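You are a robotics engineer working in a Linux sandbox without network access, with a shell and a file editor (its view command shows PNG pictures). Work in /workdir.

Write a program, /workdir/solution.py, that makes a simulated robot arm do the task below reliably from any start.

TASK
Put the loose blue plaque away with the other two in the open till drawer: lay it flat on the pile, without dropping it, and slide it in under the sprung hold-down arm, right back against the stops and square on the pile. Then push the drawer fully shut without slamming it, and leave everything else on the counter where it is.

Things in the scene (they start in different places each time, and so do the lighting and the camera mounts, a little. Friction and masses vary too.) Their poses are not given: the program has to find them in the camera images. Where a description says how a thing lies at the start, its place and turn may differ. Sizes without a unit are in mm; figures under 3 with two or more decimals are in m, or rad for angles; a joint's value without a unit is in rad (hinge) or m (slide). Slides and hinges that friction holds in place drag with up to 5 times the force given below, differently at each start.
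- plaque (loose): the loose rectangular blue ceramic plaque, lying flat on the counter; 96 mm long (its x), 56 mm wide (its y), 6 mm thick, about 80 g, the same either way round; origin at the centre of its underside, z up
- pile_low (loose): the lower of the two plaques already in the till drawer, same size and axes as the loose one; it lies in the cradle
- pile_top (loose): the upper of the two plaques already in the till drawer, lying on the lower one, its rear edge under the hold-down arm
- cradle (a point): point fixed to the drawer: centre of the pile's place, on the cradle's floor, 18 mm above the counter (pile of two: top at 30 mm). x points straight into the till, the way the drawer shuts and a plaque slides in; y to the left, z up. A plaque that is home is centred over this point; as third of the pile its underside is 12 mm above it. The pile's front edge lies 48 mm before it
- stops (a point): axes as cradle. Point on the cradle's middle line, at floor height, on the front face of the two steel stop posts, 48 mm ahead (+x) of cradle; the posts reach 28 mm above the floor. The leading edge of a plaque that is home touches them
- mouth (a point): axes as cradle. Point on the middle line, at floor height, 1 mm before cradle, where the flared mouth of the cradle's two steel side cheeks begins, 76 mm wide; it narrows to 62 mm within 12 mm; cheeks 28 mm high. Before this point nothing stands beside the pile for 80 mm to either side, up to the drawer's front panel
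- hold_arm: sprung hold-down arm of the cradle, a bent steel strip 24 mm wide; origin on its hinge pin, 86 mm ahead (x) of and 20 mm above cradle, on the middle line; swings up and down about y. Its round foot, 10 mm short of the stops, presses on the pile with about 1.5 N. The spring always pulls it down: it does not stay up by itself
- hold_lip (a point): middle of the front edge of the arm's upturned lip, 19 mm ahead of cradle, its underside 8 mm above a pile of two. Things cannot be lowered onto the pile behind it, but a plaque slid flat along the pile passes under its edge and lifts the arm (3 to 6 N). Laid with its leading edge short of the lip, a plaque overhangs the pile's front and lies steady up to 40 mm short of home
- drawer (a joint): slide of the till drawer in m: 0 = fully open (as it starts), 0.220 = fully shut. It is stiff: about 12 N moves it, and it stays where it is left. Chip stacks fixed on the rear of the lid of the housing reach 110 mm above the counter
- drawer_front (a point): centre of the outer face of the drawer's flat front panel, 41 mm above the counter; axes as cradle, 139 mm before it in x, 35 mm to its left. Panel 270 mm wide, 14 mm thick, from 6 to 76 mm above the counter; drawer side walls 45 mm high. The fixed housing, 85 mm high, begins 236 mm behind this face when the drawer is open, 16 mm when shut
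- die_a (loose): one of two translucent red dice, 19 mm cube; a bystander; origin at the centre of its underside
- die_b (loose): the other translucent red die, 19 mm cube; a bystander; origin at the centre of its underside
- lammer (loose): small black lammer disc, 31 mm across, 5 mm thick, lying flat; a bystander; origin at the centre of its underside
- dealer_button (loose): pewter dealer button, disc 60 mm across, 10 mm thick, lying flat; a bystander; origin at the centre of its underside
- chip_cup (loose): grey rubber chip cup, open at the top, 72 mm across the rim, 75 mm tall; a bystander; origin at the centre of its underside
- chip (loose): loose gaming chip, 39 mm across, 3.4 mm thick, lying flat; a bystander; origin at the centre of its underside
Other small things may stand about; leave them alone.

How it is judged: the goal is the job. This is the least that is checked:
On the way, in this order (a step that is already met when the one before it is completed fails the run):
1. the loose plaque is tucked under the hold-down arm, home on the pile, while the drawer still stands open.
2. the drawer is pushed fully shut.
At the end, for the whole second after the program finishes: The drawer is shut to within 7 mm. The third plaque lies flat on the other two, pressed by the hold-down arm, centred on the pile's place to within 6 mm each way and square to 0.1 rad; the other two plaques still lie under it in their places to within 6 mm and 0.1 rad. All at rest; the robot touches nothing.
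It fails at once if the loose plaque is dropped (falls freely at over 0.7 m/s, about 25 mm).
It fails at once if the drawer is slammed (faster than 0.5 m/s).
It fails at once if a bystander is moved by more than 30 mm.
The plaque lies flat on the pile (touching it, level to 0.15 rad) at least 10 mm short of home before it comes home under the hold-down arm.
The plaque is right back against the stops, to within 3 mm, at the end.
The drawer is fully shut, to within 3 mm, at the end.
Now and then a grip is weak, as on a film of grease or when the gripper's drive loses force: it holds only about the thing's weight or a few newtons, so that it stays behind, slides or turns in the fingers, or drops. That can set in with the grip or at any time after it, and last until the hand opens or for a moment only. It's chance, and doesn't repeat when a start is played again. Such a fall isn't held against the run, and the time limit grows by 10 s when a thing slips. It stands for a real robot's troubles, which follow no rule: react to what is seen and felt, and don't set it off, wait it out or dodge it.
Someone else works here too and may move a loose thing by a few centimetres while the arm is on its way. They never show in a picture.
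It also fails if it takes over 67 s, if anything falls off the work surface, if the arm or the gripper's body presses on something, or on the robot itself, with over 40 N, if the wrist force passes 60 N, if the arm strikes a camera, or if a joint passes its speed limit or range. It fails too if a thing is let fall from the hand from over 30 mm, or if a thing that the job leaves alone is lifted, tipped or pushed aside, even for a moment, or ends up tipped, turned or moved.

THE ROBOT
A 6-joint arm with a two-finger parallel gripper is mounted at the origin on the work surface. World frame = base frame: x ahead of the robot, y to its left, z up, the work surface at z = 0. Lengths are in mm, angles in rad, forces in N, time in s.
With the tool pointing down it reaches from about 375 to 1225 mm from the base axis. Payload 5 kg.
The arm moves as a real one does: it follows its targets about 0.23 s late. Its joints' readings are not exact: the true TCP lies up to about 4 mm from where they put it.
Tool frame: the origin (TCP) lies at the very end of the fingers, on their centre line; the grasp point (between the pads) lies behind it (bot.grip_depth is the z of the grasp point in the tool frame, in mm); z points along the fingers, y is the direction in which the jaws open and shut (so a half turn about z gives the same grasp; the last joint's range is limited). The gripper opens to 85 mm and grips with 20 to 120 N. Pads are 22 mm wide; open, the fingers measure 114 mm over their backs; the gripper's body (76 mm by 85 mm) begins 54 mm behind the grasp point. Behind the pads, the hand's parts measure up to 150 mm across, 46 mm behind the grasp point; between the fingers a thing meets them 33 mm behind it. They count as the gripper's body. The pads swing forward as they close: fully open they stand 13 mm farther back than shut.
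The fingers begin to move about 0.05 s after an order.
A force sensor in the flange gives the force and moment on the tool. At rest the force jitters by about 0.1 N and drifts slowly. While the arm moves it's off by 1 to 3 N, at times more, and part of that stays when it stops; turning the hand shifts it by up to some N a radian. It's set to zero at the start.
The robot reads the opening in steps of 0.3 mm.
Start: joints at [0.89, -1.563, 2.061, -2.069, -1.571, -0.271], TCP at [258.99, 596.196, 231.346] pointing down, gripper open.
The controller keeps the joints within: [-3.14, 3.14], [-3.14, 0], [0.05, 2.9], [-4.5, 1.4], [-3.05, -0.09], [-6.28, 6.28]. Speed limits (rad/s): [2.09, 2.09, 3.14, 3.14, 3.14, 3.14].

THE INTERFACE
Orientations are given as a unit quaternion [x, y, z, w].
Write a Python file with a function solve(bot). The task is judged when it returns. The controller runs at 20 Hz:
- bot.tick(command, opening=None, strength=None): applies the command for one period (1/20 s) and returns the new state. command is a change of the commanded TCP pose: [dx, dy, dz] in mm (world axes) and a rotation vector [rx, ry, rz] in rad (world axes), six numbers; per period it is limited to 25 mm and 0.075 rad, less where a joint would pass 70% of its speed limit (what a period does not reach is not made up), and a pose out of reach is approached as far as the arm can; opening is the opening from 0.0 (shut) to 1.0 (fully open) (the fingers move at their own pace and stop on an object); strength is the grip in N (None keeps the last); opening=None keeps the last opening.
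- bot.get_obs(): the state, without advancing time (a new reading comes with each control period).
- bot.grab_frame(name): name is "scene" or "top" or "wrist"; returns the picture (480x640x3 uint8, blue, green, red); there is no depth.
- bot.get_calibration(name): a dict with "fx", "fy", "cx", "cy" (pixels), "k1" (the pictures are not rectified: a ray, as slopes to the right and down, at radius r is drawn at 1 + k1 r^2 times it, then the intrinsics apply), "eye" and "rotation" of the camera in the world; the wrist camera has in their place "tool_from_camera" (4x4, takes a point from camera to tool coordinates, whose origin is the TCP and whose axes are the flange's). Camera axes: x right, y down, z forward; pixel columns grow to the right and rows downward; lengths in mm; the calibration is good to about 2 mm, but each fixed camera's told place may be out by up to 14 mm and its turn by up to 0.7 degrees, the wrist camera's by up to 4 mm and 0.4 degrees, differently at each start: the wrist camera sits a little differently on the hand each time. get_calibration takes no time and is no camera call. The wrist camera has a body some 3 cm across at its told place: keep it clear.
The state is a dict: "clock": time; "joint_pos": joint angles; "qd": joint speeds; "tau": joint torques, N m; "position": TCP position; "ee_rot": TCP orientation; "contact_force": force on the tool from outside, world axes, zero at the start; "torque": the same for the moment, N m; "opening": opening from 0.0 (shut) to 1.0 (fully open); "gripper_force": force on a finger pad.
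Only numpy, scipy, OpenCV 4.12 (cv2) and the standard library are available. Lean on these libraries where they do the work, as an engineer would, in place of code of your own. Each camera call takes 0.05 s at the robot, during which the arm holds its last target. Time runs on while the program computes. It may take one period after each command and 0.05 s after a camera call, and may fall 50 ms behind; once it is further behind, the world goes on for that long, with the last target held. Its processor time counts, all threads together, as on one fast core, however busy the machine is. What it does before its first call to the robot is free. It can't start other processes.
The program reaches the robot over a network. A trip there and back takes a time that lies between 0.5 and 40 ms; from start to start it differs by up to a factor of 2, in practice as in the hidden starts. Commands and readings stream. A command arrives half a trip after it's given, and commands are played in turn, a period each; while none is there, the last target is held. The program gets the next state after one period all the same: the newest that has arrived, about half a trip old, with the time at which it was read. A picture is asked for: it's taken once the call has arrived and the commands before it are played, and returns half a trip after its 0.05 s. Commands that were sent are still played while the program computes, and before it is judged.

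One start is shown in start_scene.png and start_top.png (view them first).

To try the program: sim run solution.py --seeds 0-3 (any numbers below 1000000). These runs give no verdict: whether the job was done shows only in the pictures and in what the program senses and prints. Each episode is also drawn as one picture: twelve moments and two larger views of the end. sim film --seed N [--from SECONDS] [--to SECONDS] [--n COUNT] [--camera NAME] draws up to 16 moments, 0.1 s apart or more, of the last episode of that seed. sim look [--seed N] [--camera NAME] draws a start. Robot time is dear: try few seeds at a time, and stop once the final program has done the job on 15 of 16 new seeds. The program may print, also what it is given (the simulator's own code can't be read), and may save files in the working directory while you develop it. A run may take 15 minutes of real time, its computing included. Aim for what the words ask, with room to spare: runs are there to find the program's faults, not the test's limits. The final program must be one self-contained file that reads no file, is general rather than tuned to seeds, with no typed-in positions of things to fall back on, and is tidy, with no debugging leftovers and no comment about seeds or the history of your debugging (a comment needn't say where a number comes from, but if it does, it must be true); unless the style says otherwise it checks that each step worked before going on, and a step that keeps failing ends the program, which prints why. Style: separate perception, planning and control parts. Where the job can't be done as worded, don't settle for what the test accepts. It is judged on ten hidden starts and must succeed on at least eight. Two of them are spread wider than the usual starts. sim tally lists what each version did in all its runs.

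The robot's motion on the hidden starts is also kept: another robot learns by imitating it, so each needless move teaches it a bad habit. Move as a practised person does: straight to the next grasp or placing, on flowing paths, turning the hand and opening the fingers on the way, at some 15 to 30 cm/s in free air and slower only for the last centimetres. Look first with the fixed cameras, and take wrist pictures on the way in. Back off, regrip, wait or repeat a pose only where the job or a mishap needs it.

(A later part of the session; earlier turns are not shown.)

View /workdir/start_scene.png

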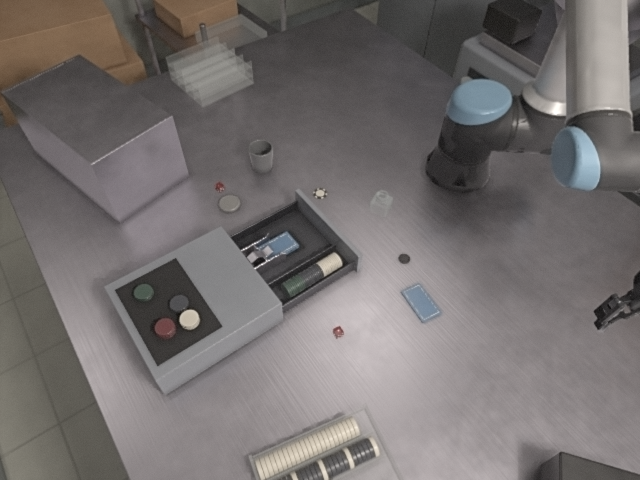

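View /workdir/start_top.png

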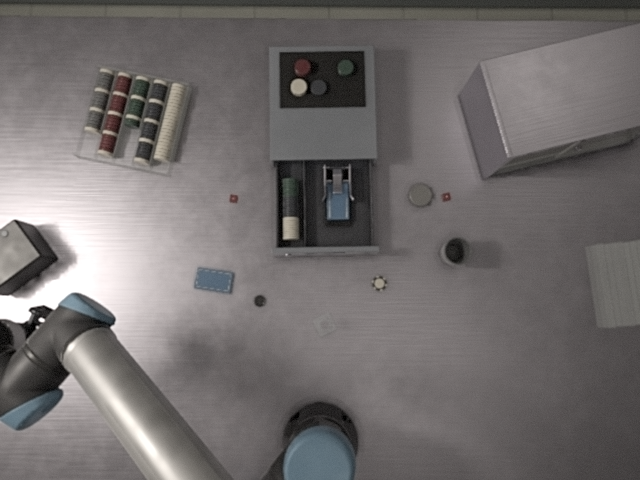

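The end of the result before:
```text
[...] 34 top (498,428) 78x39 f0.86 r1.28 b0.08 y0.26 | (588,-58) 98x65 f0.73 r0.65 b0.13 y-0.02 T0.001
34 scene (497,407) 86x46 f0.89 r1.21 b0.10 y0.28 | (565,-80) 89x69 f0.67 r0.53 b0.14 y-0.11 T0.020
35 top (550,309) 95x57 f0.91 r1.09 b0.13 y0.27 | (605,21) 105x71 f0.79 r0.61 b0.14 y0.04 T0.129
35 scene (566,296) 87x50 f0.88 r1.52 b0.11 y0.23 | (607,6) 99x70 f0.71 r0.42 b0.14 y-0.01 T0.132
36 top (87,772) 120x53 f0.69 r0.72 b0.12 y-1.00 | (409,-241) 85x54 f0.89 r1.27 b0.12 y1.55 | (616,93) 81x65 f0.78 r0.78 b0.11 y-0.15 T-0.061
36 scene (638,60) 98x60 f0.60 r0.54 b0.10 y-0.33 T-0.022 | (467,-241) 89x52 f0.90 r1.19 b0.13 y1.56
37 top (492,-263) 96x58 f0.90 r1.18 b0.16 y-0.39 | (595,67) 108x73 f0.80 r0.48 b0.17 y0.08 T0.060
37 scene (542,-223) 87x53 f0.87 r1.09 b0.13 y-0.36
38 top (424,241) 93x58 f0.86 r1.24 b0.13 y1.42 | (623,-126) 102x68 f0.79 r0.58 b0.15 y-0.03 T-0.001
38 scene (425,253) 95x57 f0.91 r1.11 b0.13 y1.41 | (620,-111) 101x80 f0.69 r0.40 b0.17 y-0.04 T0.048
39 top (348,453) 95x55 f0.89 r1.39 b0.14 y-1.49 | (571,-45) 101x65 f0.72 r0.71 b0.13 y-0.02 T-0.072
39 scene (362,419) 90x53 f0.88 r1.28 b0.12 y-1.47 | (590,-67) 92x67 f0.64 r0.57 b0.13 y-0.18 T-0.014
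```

```bash
cd /workdir; cat base.py > probe2.py; cat >> probe2.py <<'E'
import pickle
def solve(bot):
    S=dict(o=bot.get_obs()); p=S['o']['position'].copy(); yaw=[yaw_of(transform(Rotation.from_quat(S['o']['ee_rot']),p))]
    log=[];pics=[]; cw=bot.get_calibration('wrist')
    def tick(d,dy=0,op=None,st=None,tag=''):
        S['o']=bot.tick([*d,0,0,dy],op,st); p[:]+=d; yaw[0]+=dy; log.append((tag,p.copy(),yaw[0],S['o'])); return S['o']
    def go(q,y,T,op=None,wait=10):
        n=int(T*20); d=np.array(q)-p; dy=y-yaw[0]; u=np.linspace(0,1,n+1); s=np.diff(3*u**2-2*u**3)
        for k in s: tick(d*k,dy*k,op,tag='go')
        for k in range(wait): tick(np.zeros(3),tag='wait')
    def pic():
        t0=bot.get_obs()['clock']; im=bot.grab_frame('wrist'); o=bot.get_obs(); pics.append((im,o)); print('pic',t0,o['clock'])
        return View(im,cw,transform(Rotation.from_quat(o['ee_rot']),o['position'])@cw['tool_from_camera'])
    v=fixed(bot.grab_frame('top'),bot.get_calibration('top'))
    B=[patch_box(v,c,6) for c in blue_patches(v)]; B=[b for b in B if 70<b[1]<115 and 44<b[2]<80 and b[3]>.7]
    pl=max(B,key=lambda b:abs(b[0][1,3]))[0]; pile=min(B,key=lambda b:abs(b[0][1,3]))[0]
    cr=level_frame([*pile[:2,3],0],till_yaw(v,pile[:3,3])); print(pl,cr)
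    y=wrap(yaw_of(pl)-.6,np.pi)+.6
    go(apply(level_frame(pl[:3,3],y),[-20,0,120]),y,2)
    w=pic(); pl,l,wd,_=patch_box(w,max(blue_patches(w),key=len),6); print(pl,l,wd)
    y=wrap(yaw_of(pl)-y,np.pi)+y; g=level_frame(pl[:3,3],y)
    go(apply(g,[-20,0,50]),y,1,op=70/85); pic()
    go(apply(g,[-20,0,0]),y,1); pic()
    f0=S['o']['contact_force'][2]
    for i in range(100):
        o=tick(np.array([0,0,-.4]),tag='touch')
        if o['contact_force'][2]-f0>4: break
    tick(np.array([0,0,1.2]),tag='back')
    for i in range(10): tick(np.zeros(3),tag='hold')
    pic()
    go(p+[0,0,5.0],y,.3,wait=4)
    for i in range(14): tick(np.zeros(3),op=0,st=60,tag='close')
    pic()
    go(p+[0,0,100],y,1); pic()
    cy=yaw_of(cr)
    go(apply(cr,[-80,100,100]),cy,2); pic()
    go(apply(cr,[-70,60,100]),cy,.6); pic()
    go(apply(cr,[-68,0,100]),cy,.6); pic()
    go(apply(cr,[-68,0,60]),cy,.6); pic()
    pickle.dump((cw,log,pics,cr),open('d/p2.pkl','wb'))
E
sim run probe2.py --seeds 1; python3 -c "
import pickle,cv2,numpy as np
np.set_printoptions(precision=2,suppress=True,linewidth=200)
cw,log,pics,cr=pickle.load(open('d/p2.pkl','rb'))
I=[p[0] for p in pics]; I+= [I[0]*0]*(12-len(I))
cv2.imwrite('m.png',np.vstack([np.hstack(I[k:k+3]) for k in range(0,12,3)]))
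for i,(t,p,y,o) in enumerate(log):
  if i<52 and i%2==0 or t in('touch','back','hold','close'): print(i,t,round(o['clock'],3),p,o['position'],o['contact_force'],o['torque'],round(o['opening']*85,1),round(o['gripper_force'],1))
"
```

View /workdir/m.png

```text
seed 1: stopped at 7.80 s: the force at the wrist passed 60 N (7.8 s)
  peaks (forces smoothed over 0.04 s; joint_speed as a share of its limit): {'wrist_N': 60.48, 'joint_speed': 0.12}
  printed:
    [[ 3.30865555e-01 -9.43677903e-01  0.00000000e+00  3.48803436e+02]
     [ 9.43677903e-01  3.30865555e-01  0.00000000e+00  4.42236603e+02]
     [ 0.00000000e+00  0.00000000e+00  1.00000000e+00  6.00000000e+00]
     [ 0.00000000e+00  0.00000000e+00  0.00000000e+00  1.00000000e+00]] [[ 9.90691503e-01 -1.36126214e-01  0.00000000e+00  5.61774719e+02]
     [ 1.36126214e-01  9.90691503e-01  0.00000000e+00  6.64183960e+01]
     [ 0.00000000e+00  0.00000000e+00  1.00000000e+00  0.00000000e+00]
     [ 0.00000000e+00  0.00000000e+00  0.00000000e+00  1.00000000e+00]]
    pic 2.575 2.6667
    [[ 3.29782540e-01 -9.44056924e-01  0.00000000e+00  3.60034241e+02]
     [ 9.44056924e-01  3.29782540e-01  0.00000000e+00  4.25246124e+02]
     [ 0.00000000e+00  0.00000000e+00  1.00000000e+00  6.00000000e+00]
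     [ 0.00000000e+00  0.00000000e+00  0.00000000e+00  1.00000000e+00]] 96.74608612060547 56.946048736572266
    pic 4.1667 4.2667
    pic 5.7667 5.8583
seed 1 drawn, picture: /workdir/pics/film_2_1.png
1 run
Traceback (most recent call last):
  File "<string>", line 4, in <module>
    cw,log,pics,cr=pickle.load(open('d/p2.pkl','rb'))
                               ~~~~^^^^^^^^^^^^^^^^^
FileNotFoundError: [Errno 2] No such file or directory: 'd/p2.pkl'
```

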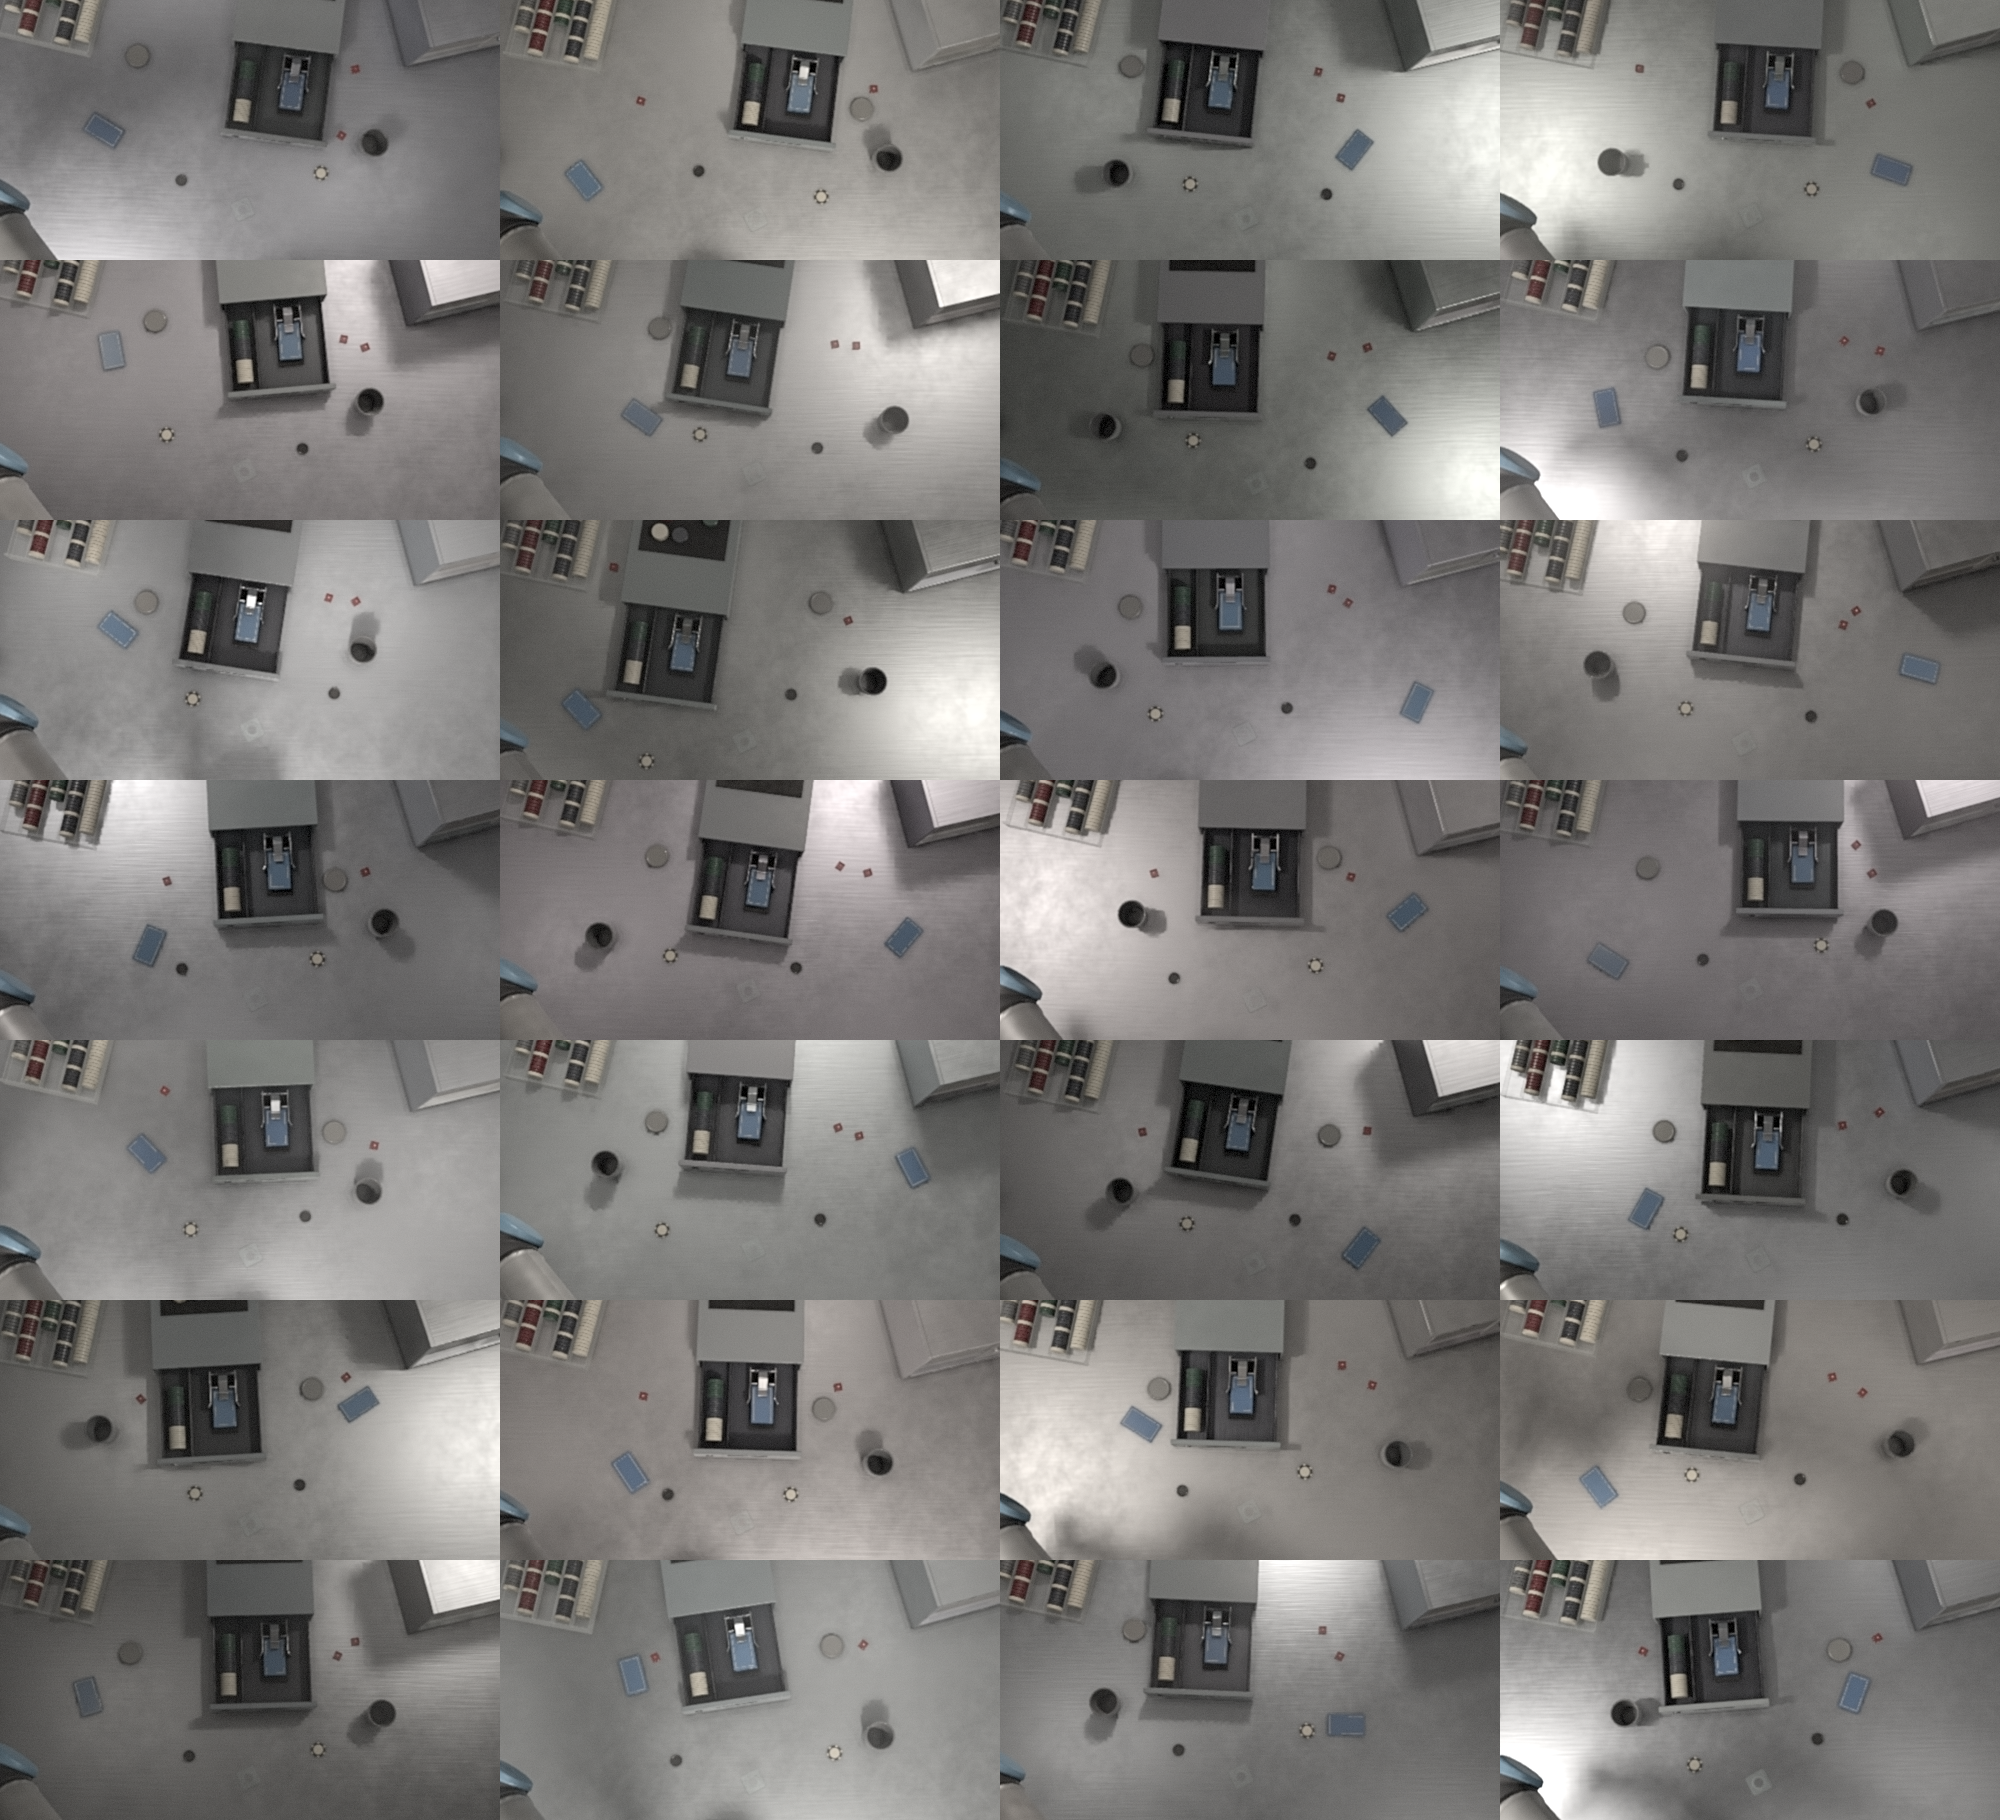

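```bash
cd /workdir; python3 - <<'E'
s=open('probe2.py').read()
s=s.replace("o=tick(np.array([0,0,-.4]),tag='touch')","o=tick(np.array([0,0,-.12]),tag='touch'); print(round(p[2],2),o['position'][2].round(2),o['contact_force'].round(1)) if abs(o['contact_force'][2]-f0)>1 else 0")
s=s.replace("-f0>4","-f0>2.5").replace("go(apply(g,[-20,0,0]),y,1)","go(apply(g,[-20,0,-8]),y,1)")
s=s.replace("def solve(bot):","def solve(bot):\n    D=[]\n    try: run(bot,D)\n    finally: pickle.dump(D,open('d/p2.pkl','wb'))\ndef run(bot,D):")
s=s.replace("print(pl,cr)","D.extend([cw,log,pics,cr])").replace("    pickle.dump((cw,log,pics,cr),open('d/p2.pkl','wb'))\n","").replace("print(pl,l,wd)","")
s=s.replace("go(p+[0,0,5.0]","go(p+[0,0,4.2]")
open('probe2.py','w').write(s)
E
sim run probe2.py --seeds 1; python3 -c "
import pickle,cv2,numpy as np
np.set_printoptions(precision=2,suppress=True,linewidth=200)
cw,log,pics,cr=pickle.load(open('d/p2.pkl','rb'))
I=[p[0] for p in pics]; I+= [I[0]*0]*(12-len(I))
cv2.imwrite('m2.png',np.vstack([np.hstack(I[k:k+3]) for k in range(0,12,3)]))
for i,(t,p,y,o) in enumerate(log):
  if i<52 and i%2==0 or t in('touch','back','hold','close'): print(i,t,round(o['clock'],3),p,o['position'],o['contact_force'],o['torque'],round(o['opening']*85,1),round(o['gripper_force'],1))
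"
```

View /workdir/m2.png

```text
seed 1: ran (18.95 s)
  peaks (forces smoothed over 0.04 s; joint_speed as a share of its limit): {'wrist_N': 16.38, 'joint_speed': 0.2}
  printed:
    pic 2.575 2.6667
    pic 4.1667 4.2667
    pic 5.7667 5.8583
    -6.8 -6.16 [ 0.2 -0.   2.4]
    -6.92 -6.22 [-2.2 -1.7  7.8]
    pic 8.4583 8.5583
    pic 9.7583 9.85
    pic 11.35 11.45
    pic 13.95 14.0417
    pic 15.1417 15.2417
    pic 16.3417 16.4333
    pic 17.5333 17.6333
seed 1 drawn, picture: /workdir/pics/film_3_1.png
1 run
0 go 0.125 [259.14 595.88 231.15] [258.99 596.2  231.35] [ 0.07  0.29 -0.04] [ 0.01 -0.   -0.  ] 85.0 0.0
2 go 0.225 [260.32 593.43 229.66] [259.03 596.16 231.33] [-0.06 -0.08 -0.13] [-0.    0.   -0.02] 85.0 0.0
4 go 0.325 [262.56 588.77 226.82] [259.27 595.68 231.05] [0.01 0.6  0.27] [0.03 0.01 0.01] 85.0 0.0
6 go 0.425 [265.74 582.17 222.8 ] [260.13 593.93 229.99] [-0.29  1.09  0.36] [0.05 0.02 0.02] 85.0 0.0
8 go 0.525 [269.73 573.88 217.75] [261.84 590.44 227.86] [-0.2   1.12  0.63] [0.04 0.   0.02] 85.0 0.0
10 go 0.625 [274.4  564.17 211.83] [264.43 585.13 224.62] [0.29 1.   0.22] [0.04 0.02 0.  ] 85.0 0.0
12 go 0.725 [279.64 553.3  205.2 ] [267.85 578.06 220.27] [-0.48  0.58 -1.  ] [0.06 0.02 0.02] 85.0 0.0
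14 go 0.825 [285.31 541.51 198.01] [272.07 569.5  215.07] [-0.17  1.07  0.03] [0.02 0.03 0.02] 85.0 0.0
16 go 0.925 [291.3  529.08 190.44] [276.91 559.6  209.01] [-0.55  1.27 -0.05] [0.03 0.01 0.02] 85.0 0.0
18 go 1.025 [297.47 516.26 182.62] [282.26 548.63 202.31] [-0.38  0.44  0.34] [ 0.    0.01 -0.  ] 85.0 0.0
20 go 1.125 [303.71 503.3  174.73] [287.99 536.83 195.1 ] [ 0.33  0.88 -0.12] [ 0.02 -0.   -0.  ] 85.0 0.0
22 go 1.225 [309.88 490.48 166.91] [293.98 524.48 187.56] [-0.45  0.71  0.59] [ 0.02  0.   -0.01] 85.0 0.0
24 go 1.325 [315.86 478.05 159.33] [300.11 511.82 179.82] [0.34 0.85 0.7 ] [0.01 0.   0.01] 85.0 0.0
26 go 1.425 [321.54 466.26 152.15] [306.23 499.11 172.07] [ 1.17  1.19 -0.28] [ 0.01 -0.02  0.01] 85.0 0.0
28 go 1.525 [326.77 455.39 145.52] [312.23 486.63 164.45] [0.57 0.64 0.3 ] [-0.01  0.01 -0.  ] 85.0 0.0
30 go 1.625 [331.45 445.67 139.6 ] [317.99 474.61 157.12] [ 0.01  1.01 -0.12] [-0.01  0.    0.01] 85.0 0.0
32 go 1.725 [335.43 437.39 134.55] [323.37 463.32 150.24] [-0.14  0.41  0.01] [-0.03 -0.03 -0.  ] 85.0 0.0
34 go 1.825 [338.61 430.79 130.53] [328.26 453.03 143.97] [0.09 0.88 0.56] [-0.03  0.   -0.  ] 85.0 0.0
36 go 1.925 [340.85 426.13 127.69] [332.53 443.99 138.47] [0.88 0.39 0.5 ] [-0.01 -0.01  0.01] 85.0 0.0
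38 go 2.025 [342.03 423.68 126.19] [336.13 436.49 133.95] [ 0.48  0.57 -0.16] [-0.03 -0.02 -0.02] 85.0 0.0
40 wait 2.125 [342.19 423.36 126.  ] [338.76 430.7  130.4 ] [ 0.28  0.45 -0.07] [-0.06 -0.02  0.01] 85.0 0.0
42 wait 2.225 [342.19 423.36 126.  ] [340.49 426.94 128.13] [ 1.11  0.82 -0.11] [-0.03 -0.02 -0.  ] 85.0 0.0
44 wait 2.325 [342.19 423.36 126.  ] [341.41 424.98 126.95] [ 0.21  0.75 -0.04] [-0.02 -0.02  0.  ] 85.0 0.0
46 wait 2.425 [342.19 423.36 126.  ] [341.85 424.07 126.42] [ 0.43  0.99 -0.19] [-0.01 -0.01  0.01] 85.0 0.0
48 wait 2.525 [342.19 423.36 126.  ] [342.04 423.67 126.18] [ 0.19  1.17 -0.15] [-0.01  0.01 -0.  ] 85.0 0.0
50 go 2.717 [342.27 423.24 125.49] [342.16 423.42 126.04] [ 0.09  1.25 -0.16] [ 0.   -0.    0.01] 85.0 0.0
110 touch 5.908 [353.44 406.36  -2.12] [353.44 406.36  -1.93] [0.07 0.43 0.41] [ 0.   -0.01 -0.  ] 70.1 0.0
111 touch 5.958 [353.44 406.36  -2.24] [353.44 406.36  -1.96] [0.15 0.44 0.58] [ 0.01 -0.01 -0.  ] 70.1 0.0
112 touch 6.008 [353.44 406.36  -2.36] [353.44 406.37  -1.98] [0.04 0.44 0.44] [ 0.01 -0.01  0.01] 70.1 0.0
113 touch 6.058 [353.44 406.36  -2.48] [353.44 406.37  -2.02] [0.06 0.23 0.45] [-0. -0. -0.] 70.1 0.0
114 touch 6.108 [353.44 406.36  -2.6 ] [353.44 406.36  -2.08] [-0.02  0.47  0.57] [-0.01 -0.    0.  ] 70.1 0.0
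115 touch 6.158 [353.44 406.36  -2.72] [353.44 406.37  -2.16] [0.24 0.35 0.43] [0.   0.   0.02] 70.1 0.0
116 touch 6.208 [353.44 406.36  -2.84] [353.44 406.37  -2.25] [-0.01  0.45  0.64] [ 0.01 -0.02  0.02] 70.1 0.0
117 touch 6.258 [353.44 406.36  -2.96] [353.44 406.36  -2.36] [-0.19  0.6   0.34] [ 0.01 -0.01  0.  ] 70.1 0.0
118 touch 6.308 [353.44 406.36  -3.08] [353.44 406.37  -2.46] [-0.08  0.38  0.64] [0.01 0.02 0.01] 70.1 0.0
119 touch 6.358 [353.44 406.36  -3.2 ] [353.44 406.37  -2.57] [-0.11  0.6   0.37] [-0.01  0.    0.  ] 70.1 0.0
120 touch 6.408 [353.44 406.36  -3.32] [353.44 406.36  -2.69] [-0.35  0.42  0.54] [ 0.   -0.01  0.01] 70.1 0.0
121 touch 6.458 [353.44 406.36  -3.44] [353.44 406.37  -2.81] [-0.45  0.57  0.49] [0.01 0.01 0.01] 70.1 0.0
122 touch 6.508 [353.44 406.36  -3.56] [353.44 406.36  -2.92] [0.16 0.4  0.5 ] [ 0.02 -0.02  0.01] 70.1 0.0
123 touch 6.558 [353.44 406.36  -3.68] [353.44 406.37  -3.04] [0.18 0.36 0.43] [0.   0.02 0.02] 70.1 0.0
124 touch 6.608 [353.44 406.36  -3.8 ] [353.44 406.36  -3.16] [0.09 0.6  0.36] [ 0.01 -0.   -0.01] 70.1 0.0
125 touch 6.658 [353.44 406.36  -3.92] [353.44 406.37  -3.28] [0.01 0.58 0.39] [ 0.   -0.01  0.01] 70.1 0.0
126 touch 6.708 [353.44 406.36  -4.04] [353.44 406.36  -3.4 ] [-0.09  0.59  0.65] [-0.01  0.    0.01] 70.1 0.0
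127 touch 6.758 [353.44 406.36  -4.16] [353.44 406.36  -3.52] [0.08 0.64 0.64] [ 0.01 -0.01 -0.  ] 70.1 0.0
128 touch 6.808 [353.44 406.36  -4.28] [353.44 406.36  -3.64] [0.32 0.79 0.37] [ 0.01 -0.02  0.01] 70.1 0.0
129 touch 6.858 [353.44 406.36  -4.4 ] [353.44 406.36  -3.76] [0.28 0.96 0.45] [ 0.02 -0.01  0.02] 70.1 0.0
130 touch 6.908 [353.44 406.36  -4.52] [353.44 406.36  -3.88] [0.16 0.6  0.51] [ 0.01 -0.    0.01] 70.1 0.0
131 touch 6.958 [353.44 406.36  -4.64] [353.44 406.36  -4.  ] [0.22 0.91 0.56] [ 0.01 -0.01  0.02] 70.1 0.0
132 touch 7.008 [353.44 406.36  -4.76] [353.44 406.36  -4.12] [0.44 0.47 0.56] [ 0.01 -0.01 -0.01] 70.1 0.0
133 touch 7.058 [353.44 406.36  -4.88] [353.44 406.36  -4.24] [0.47 0.68 0.39] [ 0.01 -0.02 -0.01] 70.1 0.0
134 touch 7.108 [353.44 406.36  -5.  ] [353.44 406.36  -4.36] [0.44 0.82 0.63] [ 0.01 -0.01 -0.01] 70.1 0.0
135 touch 7.158 [353.44 406.36  -5.12] [353.44 406.36  -4.48] [0.38 0.6  0.17] [0. 0. 0.] 70.1 0.0
136 touch 7.208 [353.44 406.36  -5.24] [353.44 406.37  -4.6 ] [0.28 0.32 0.46] [-0.   -0.01  0.  ] 70.1 0.0
137 touch 7.258 [353.44 406.36  -5.36] [353.44 406.37  -4.72] [0.25 0.45 0.43] [-0.01 -0.02 -0.  ] 70.1 0.0
138 touch 7.308 [353.44 406.36  -5.48] [353.44 406.37  -4.84] [0.27 0.6  0.78] [ 0.02 -0.02 -0.03] 70.1 0.0
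139 touch 7.358 [353.44 406.36  -5.6 ] [353.44 406.36  -4.96] [0.09 0.32 0.69] [ 0.01 -0.01 -0.  ] 70.1 0.0
140 touch 7.408 [353.44 406.36  -5.72] [353.44 406.37  -5.08] [0.23 0.24 0.69] [ 0.   -0.   -0.02] 70.1 0.0
141 touch 7.458 [353.44 406.36  -5.84] [353.44 406.36  -5.2 ] [0.24 0.29 0.75] [0.01 0.   0.03] 70.1 0.0
142 touch 7.508 [353.44 406.36  -5.96] [353.44 406.36  -5.32] [-0.05  0.33  0.7 ] [0.01 0.01 0.02] 70.1 0.0
143 touch 7.558 [353.44 406.36  -6.08] [353.44 406.36  -5.44] [0.12 0.34 0.55] [ 0.   -0.02 -0.  ] 70.1 0.0
144 touch 7.608 [353.44 406.36  -6.2 ] [353.44 406.36  -5.56] [0.07 0.61 0.5 ] [ 0.01 -0.01  0.01] 70.1 0.0
145 touch 7.658 [353.44 406.36  -6.32] [353.44 406.36  -5.68] [-0.13  0.37  0.7 ] [ 0.01  0.01 -0.01] 70.1 0.0
146 touch 7.708 [353.44 406.36  -6.44] [353.44 406.36  -5.8 ] [0.39 0.58 0.62] [ 0.02 -0.   -0.  ] 70.1 0.0
147 touch 7.758 [353.44 406.36  -6.56] [353.44 406.36  -5.92] [0.37 0.2  0.63] [ 0.01 -0.01 -0.  ] 70.1 0.0
148 touch 7.808 [353.44 406.36  -6.68] [353.44 406.36  -6.04] [0.47 0.53 0.65] [-0.   -0.02 -0.01] 70.1 0.0
149 touch 7.858 [353.44 406.36  -6.8 ] [353.44 406.36  -6.16] [ 0.19 -0.02  2.37] [-0.11 -0.   -0.01] 70.1 0.9
150 touch 7.908 [353.44 406.36  -6.92] [353.49 406.37  -6.22] [-2.21 -1.7   7.81] [-0.65  0.51 -0.1 ] 70.1 3.6
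151 back 7.958 [353.44 406.36  -5.72] [353.53 406.38  -6.27] [-4.16 -3.1  12.04] [-1.06  0.86 -0.17] 70.1 5.8
152 hold 8.008 [353.44 406.36  -5.72] [353.57 406.38  -6.32] [-5.83 -4.08 16.35] [-1.44  1.21 -0.24] 70.1 7.8
153 hold 8.058 [353.44 406.36  -5.72] [353.57 406.38  -6.3 ] [-5.71 -3.43 14.52] [-1.27  1.18 -0.23] 70.1 6.8
154 hold 8.108 [353.44 406.36  -5.72] [353.5  406.37  -6.21] [-2.31 -1.54  6.57] [-0.58  0.55 -0.1 ] 70.1 2.9
155 hold 8.158 [353.44 406.36  -5.72] [353.45 406.37  -6.13] [0.58 0.48 0.77] [-0.02  0.02 -0.01] 70.1 0.1
156 hold 8.208 [353.44 406.36  -5.72] [353.44 406.37  -6.03] [0.46 0.52 0.52] [ 0.01 -0.01  0.02] 70.1 0.0
157 hold 8.258 [353.44 406.36  -5.72] [353.44 406.37  -5.95] [0.46 0.31 0.67] [ 0.01 -0.01  0.  ] 70.1 0.0
158 hold 8.308 [353.44 406.36  -5.72] [353.45 406.37  -5.87] [0.44 0.52 0.85] [ 0.   -0.01 -0.01] 70.1 0.0
159 hold 8.358 [353.44 406.36  -5.72] [353.44 406.37  -5.82] [0.62 0.16 0.61] [ 0.01 -0.   -0.01] 70.1 0.0
160 hold 8.408 [353.44 406.36  -5.72] [353.44 406.37  -5.79] [0.4  0.5  0.67] [ 0.02 -0.02  0.01] 70.1 0.0
161 hold 8.458 [353.44 406.36  -5.72] [353.44 406.37  -5.77] [0.37 0.35 0.73] [-0.   -0.01 -0.02] 70.1 0.0
172 close 9.108 [353.44 406.36  -1.52] [353.46 406.38  -2.2 ] [ 0.46  0.05 -0.07] [-0.   -0.01 -0.  ] 70.1 0.0
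173 close 9.158 [353.44 406.36  -1.52] [353.46 406.38  -1.97] [0.51 0.18 0.08] [-0.01 -0.01 -0.01] 69.6 0.0
174 close 9.208 [353.44 406.36  -1.52] [353.47 406.39  -1.8 ] [0.36 0.22 0.08] [ 0.    0.01 -0.01] 63.1 0.0
175 close 9.258 [353.44 406.36  -1.52] [353.47 406.37  -1.7 ] [-0.03  0.31  1.09] [ 0.07  0.26 -0.02] 55.8 0.9
176 close 9.308 [353.44 406.36  -1.52] [353.9  406.64  -1.25] [-1.36 -0.36  9.54] [-0.32  0.59  0.03] 53.6 61.0
177 close 9.358 [353.44 406.36  -1.52] [353.88 406.63  -1.22] [0.23 0.56 7.06] [0.   0.08 0.07] 53.3 61.4
178 close 9.408 [353.44 406.36  -1.52] [353.88 406.63  -1.21] [0.73 1.1  6.39] [ 0.12 -0.06  0.04] 53.3 61.6
179 close 9.458 [353.44 406.36  -1.52] [353.87 406.63  -1.2 ] [0.97 1.06 5.42] [ 0.14 -0.09  0.02] 53.3 61.7
180 close 9.508 [353.44 406.36  -1.52] [353.87 406.63  -1.2 ] [0.93 1.22 5.36] [ 0.18 -0.15  0.02] 53.3 61.7
181 close 9.558 [353.44 406.36  -1.52] [353.87 406.63  -1.2 ] [1.22 1.24 5.38] [ 0.21 -0.15  0.03] 53.3 61.8
182 close 9.608 [353.44 406.36  -1.52] [353.87 406.63  -1.2 ] [1.01 1.37 5.24] [ 0.2  -0.17  0.02] 53.3 61.8
183 close 9.658 [353.44 406.36  -1.52] [353.87 406.63  -1.19] [0.78 1.24 5.25] [ 0.2  -0.17  0.02] 53.3 61.8
184 close 9.708 [353.44 406.36  -1.52] [353.87 406.62  -1.2 ] [1.11 1.43 5.01] [ 0.2  -0.14  0.02] 53.3 61.8
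185 close 9.758 [353.44 406.36  -1.52] [353.87 406.62  -1.2 ] [1.   1.33 5.07] [ 0.23 -0.18  0.02] 53.3 61.8
```

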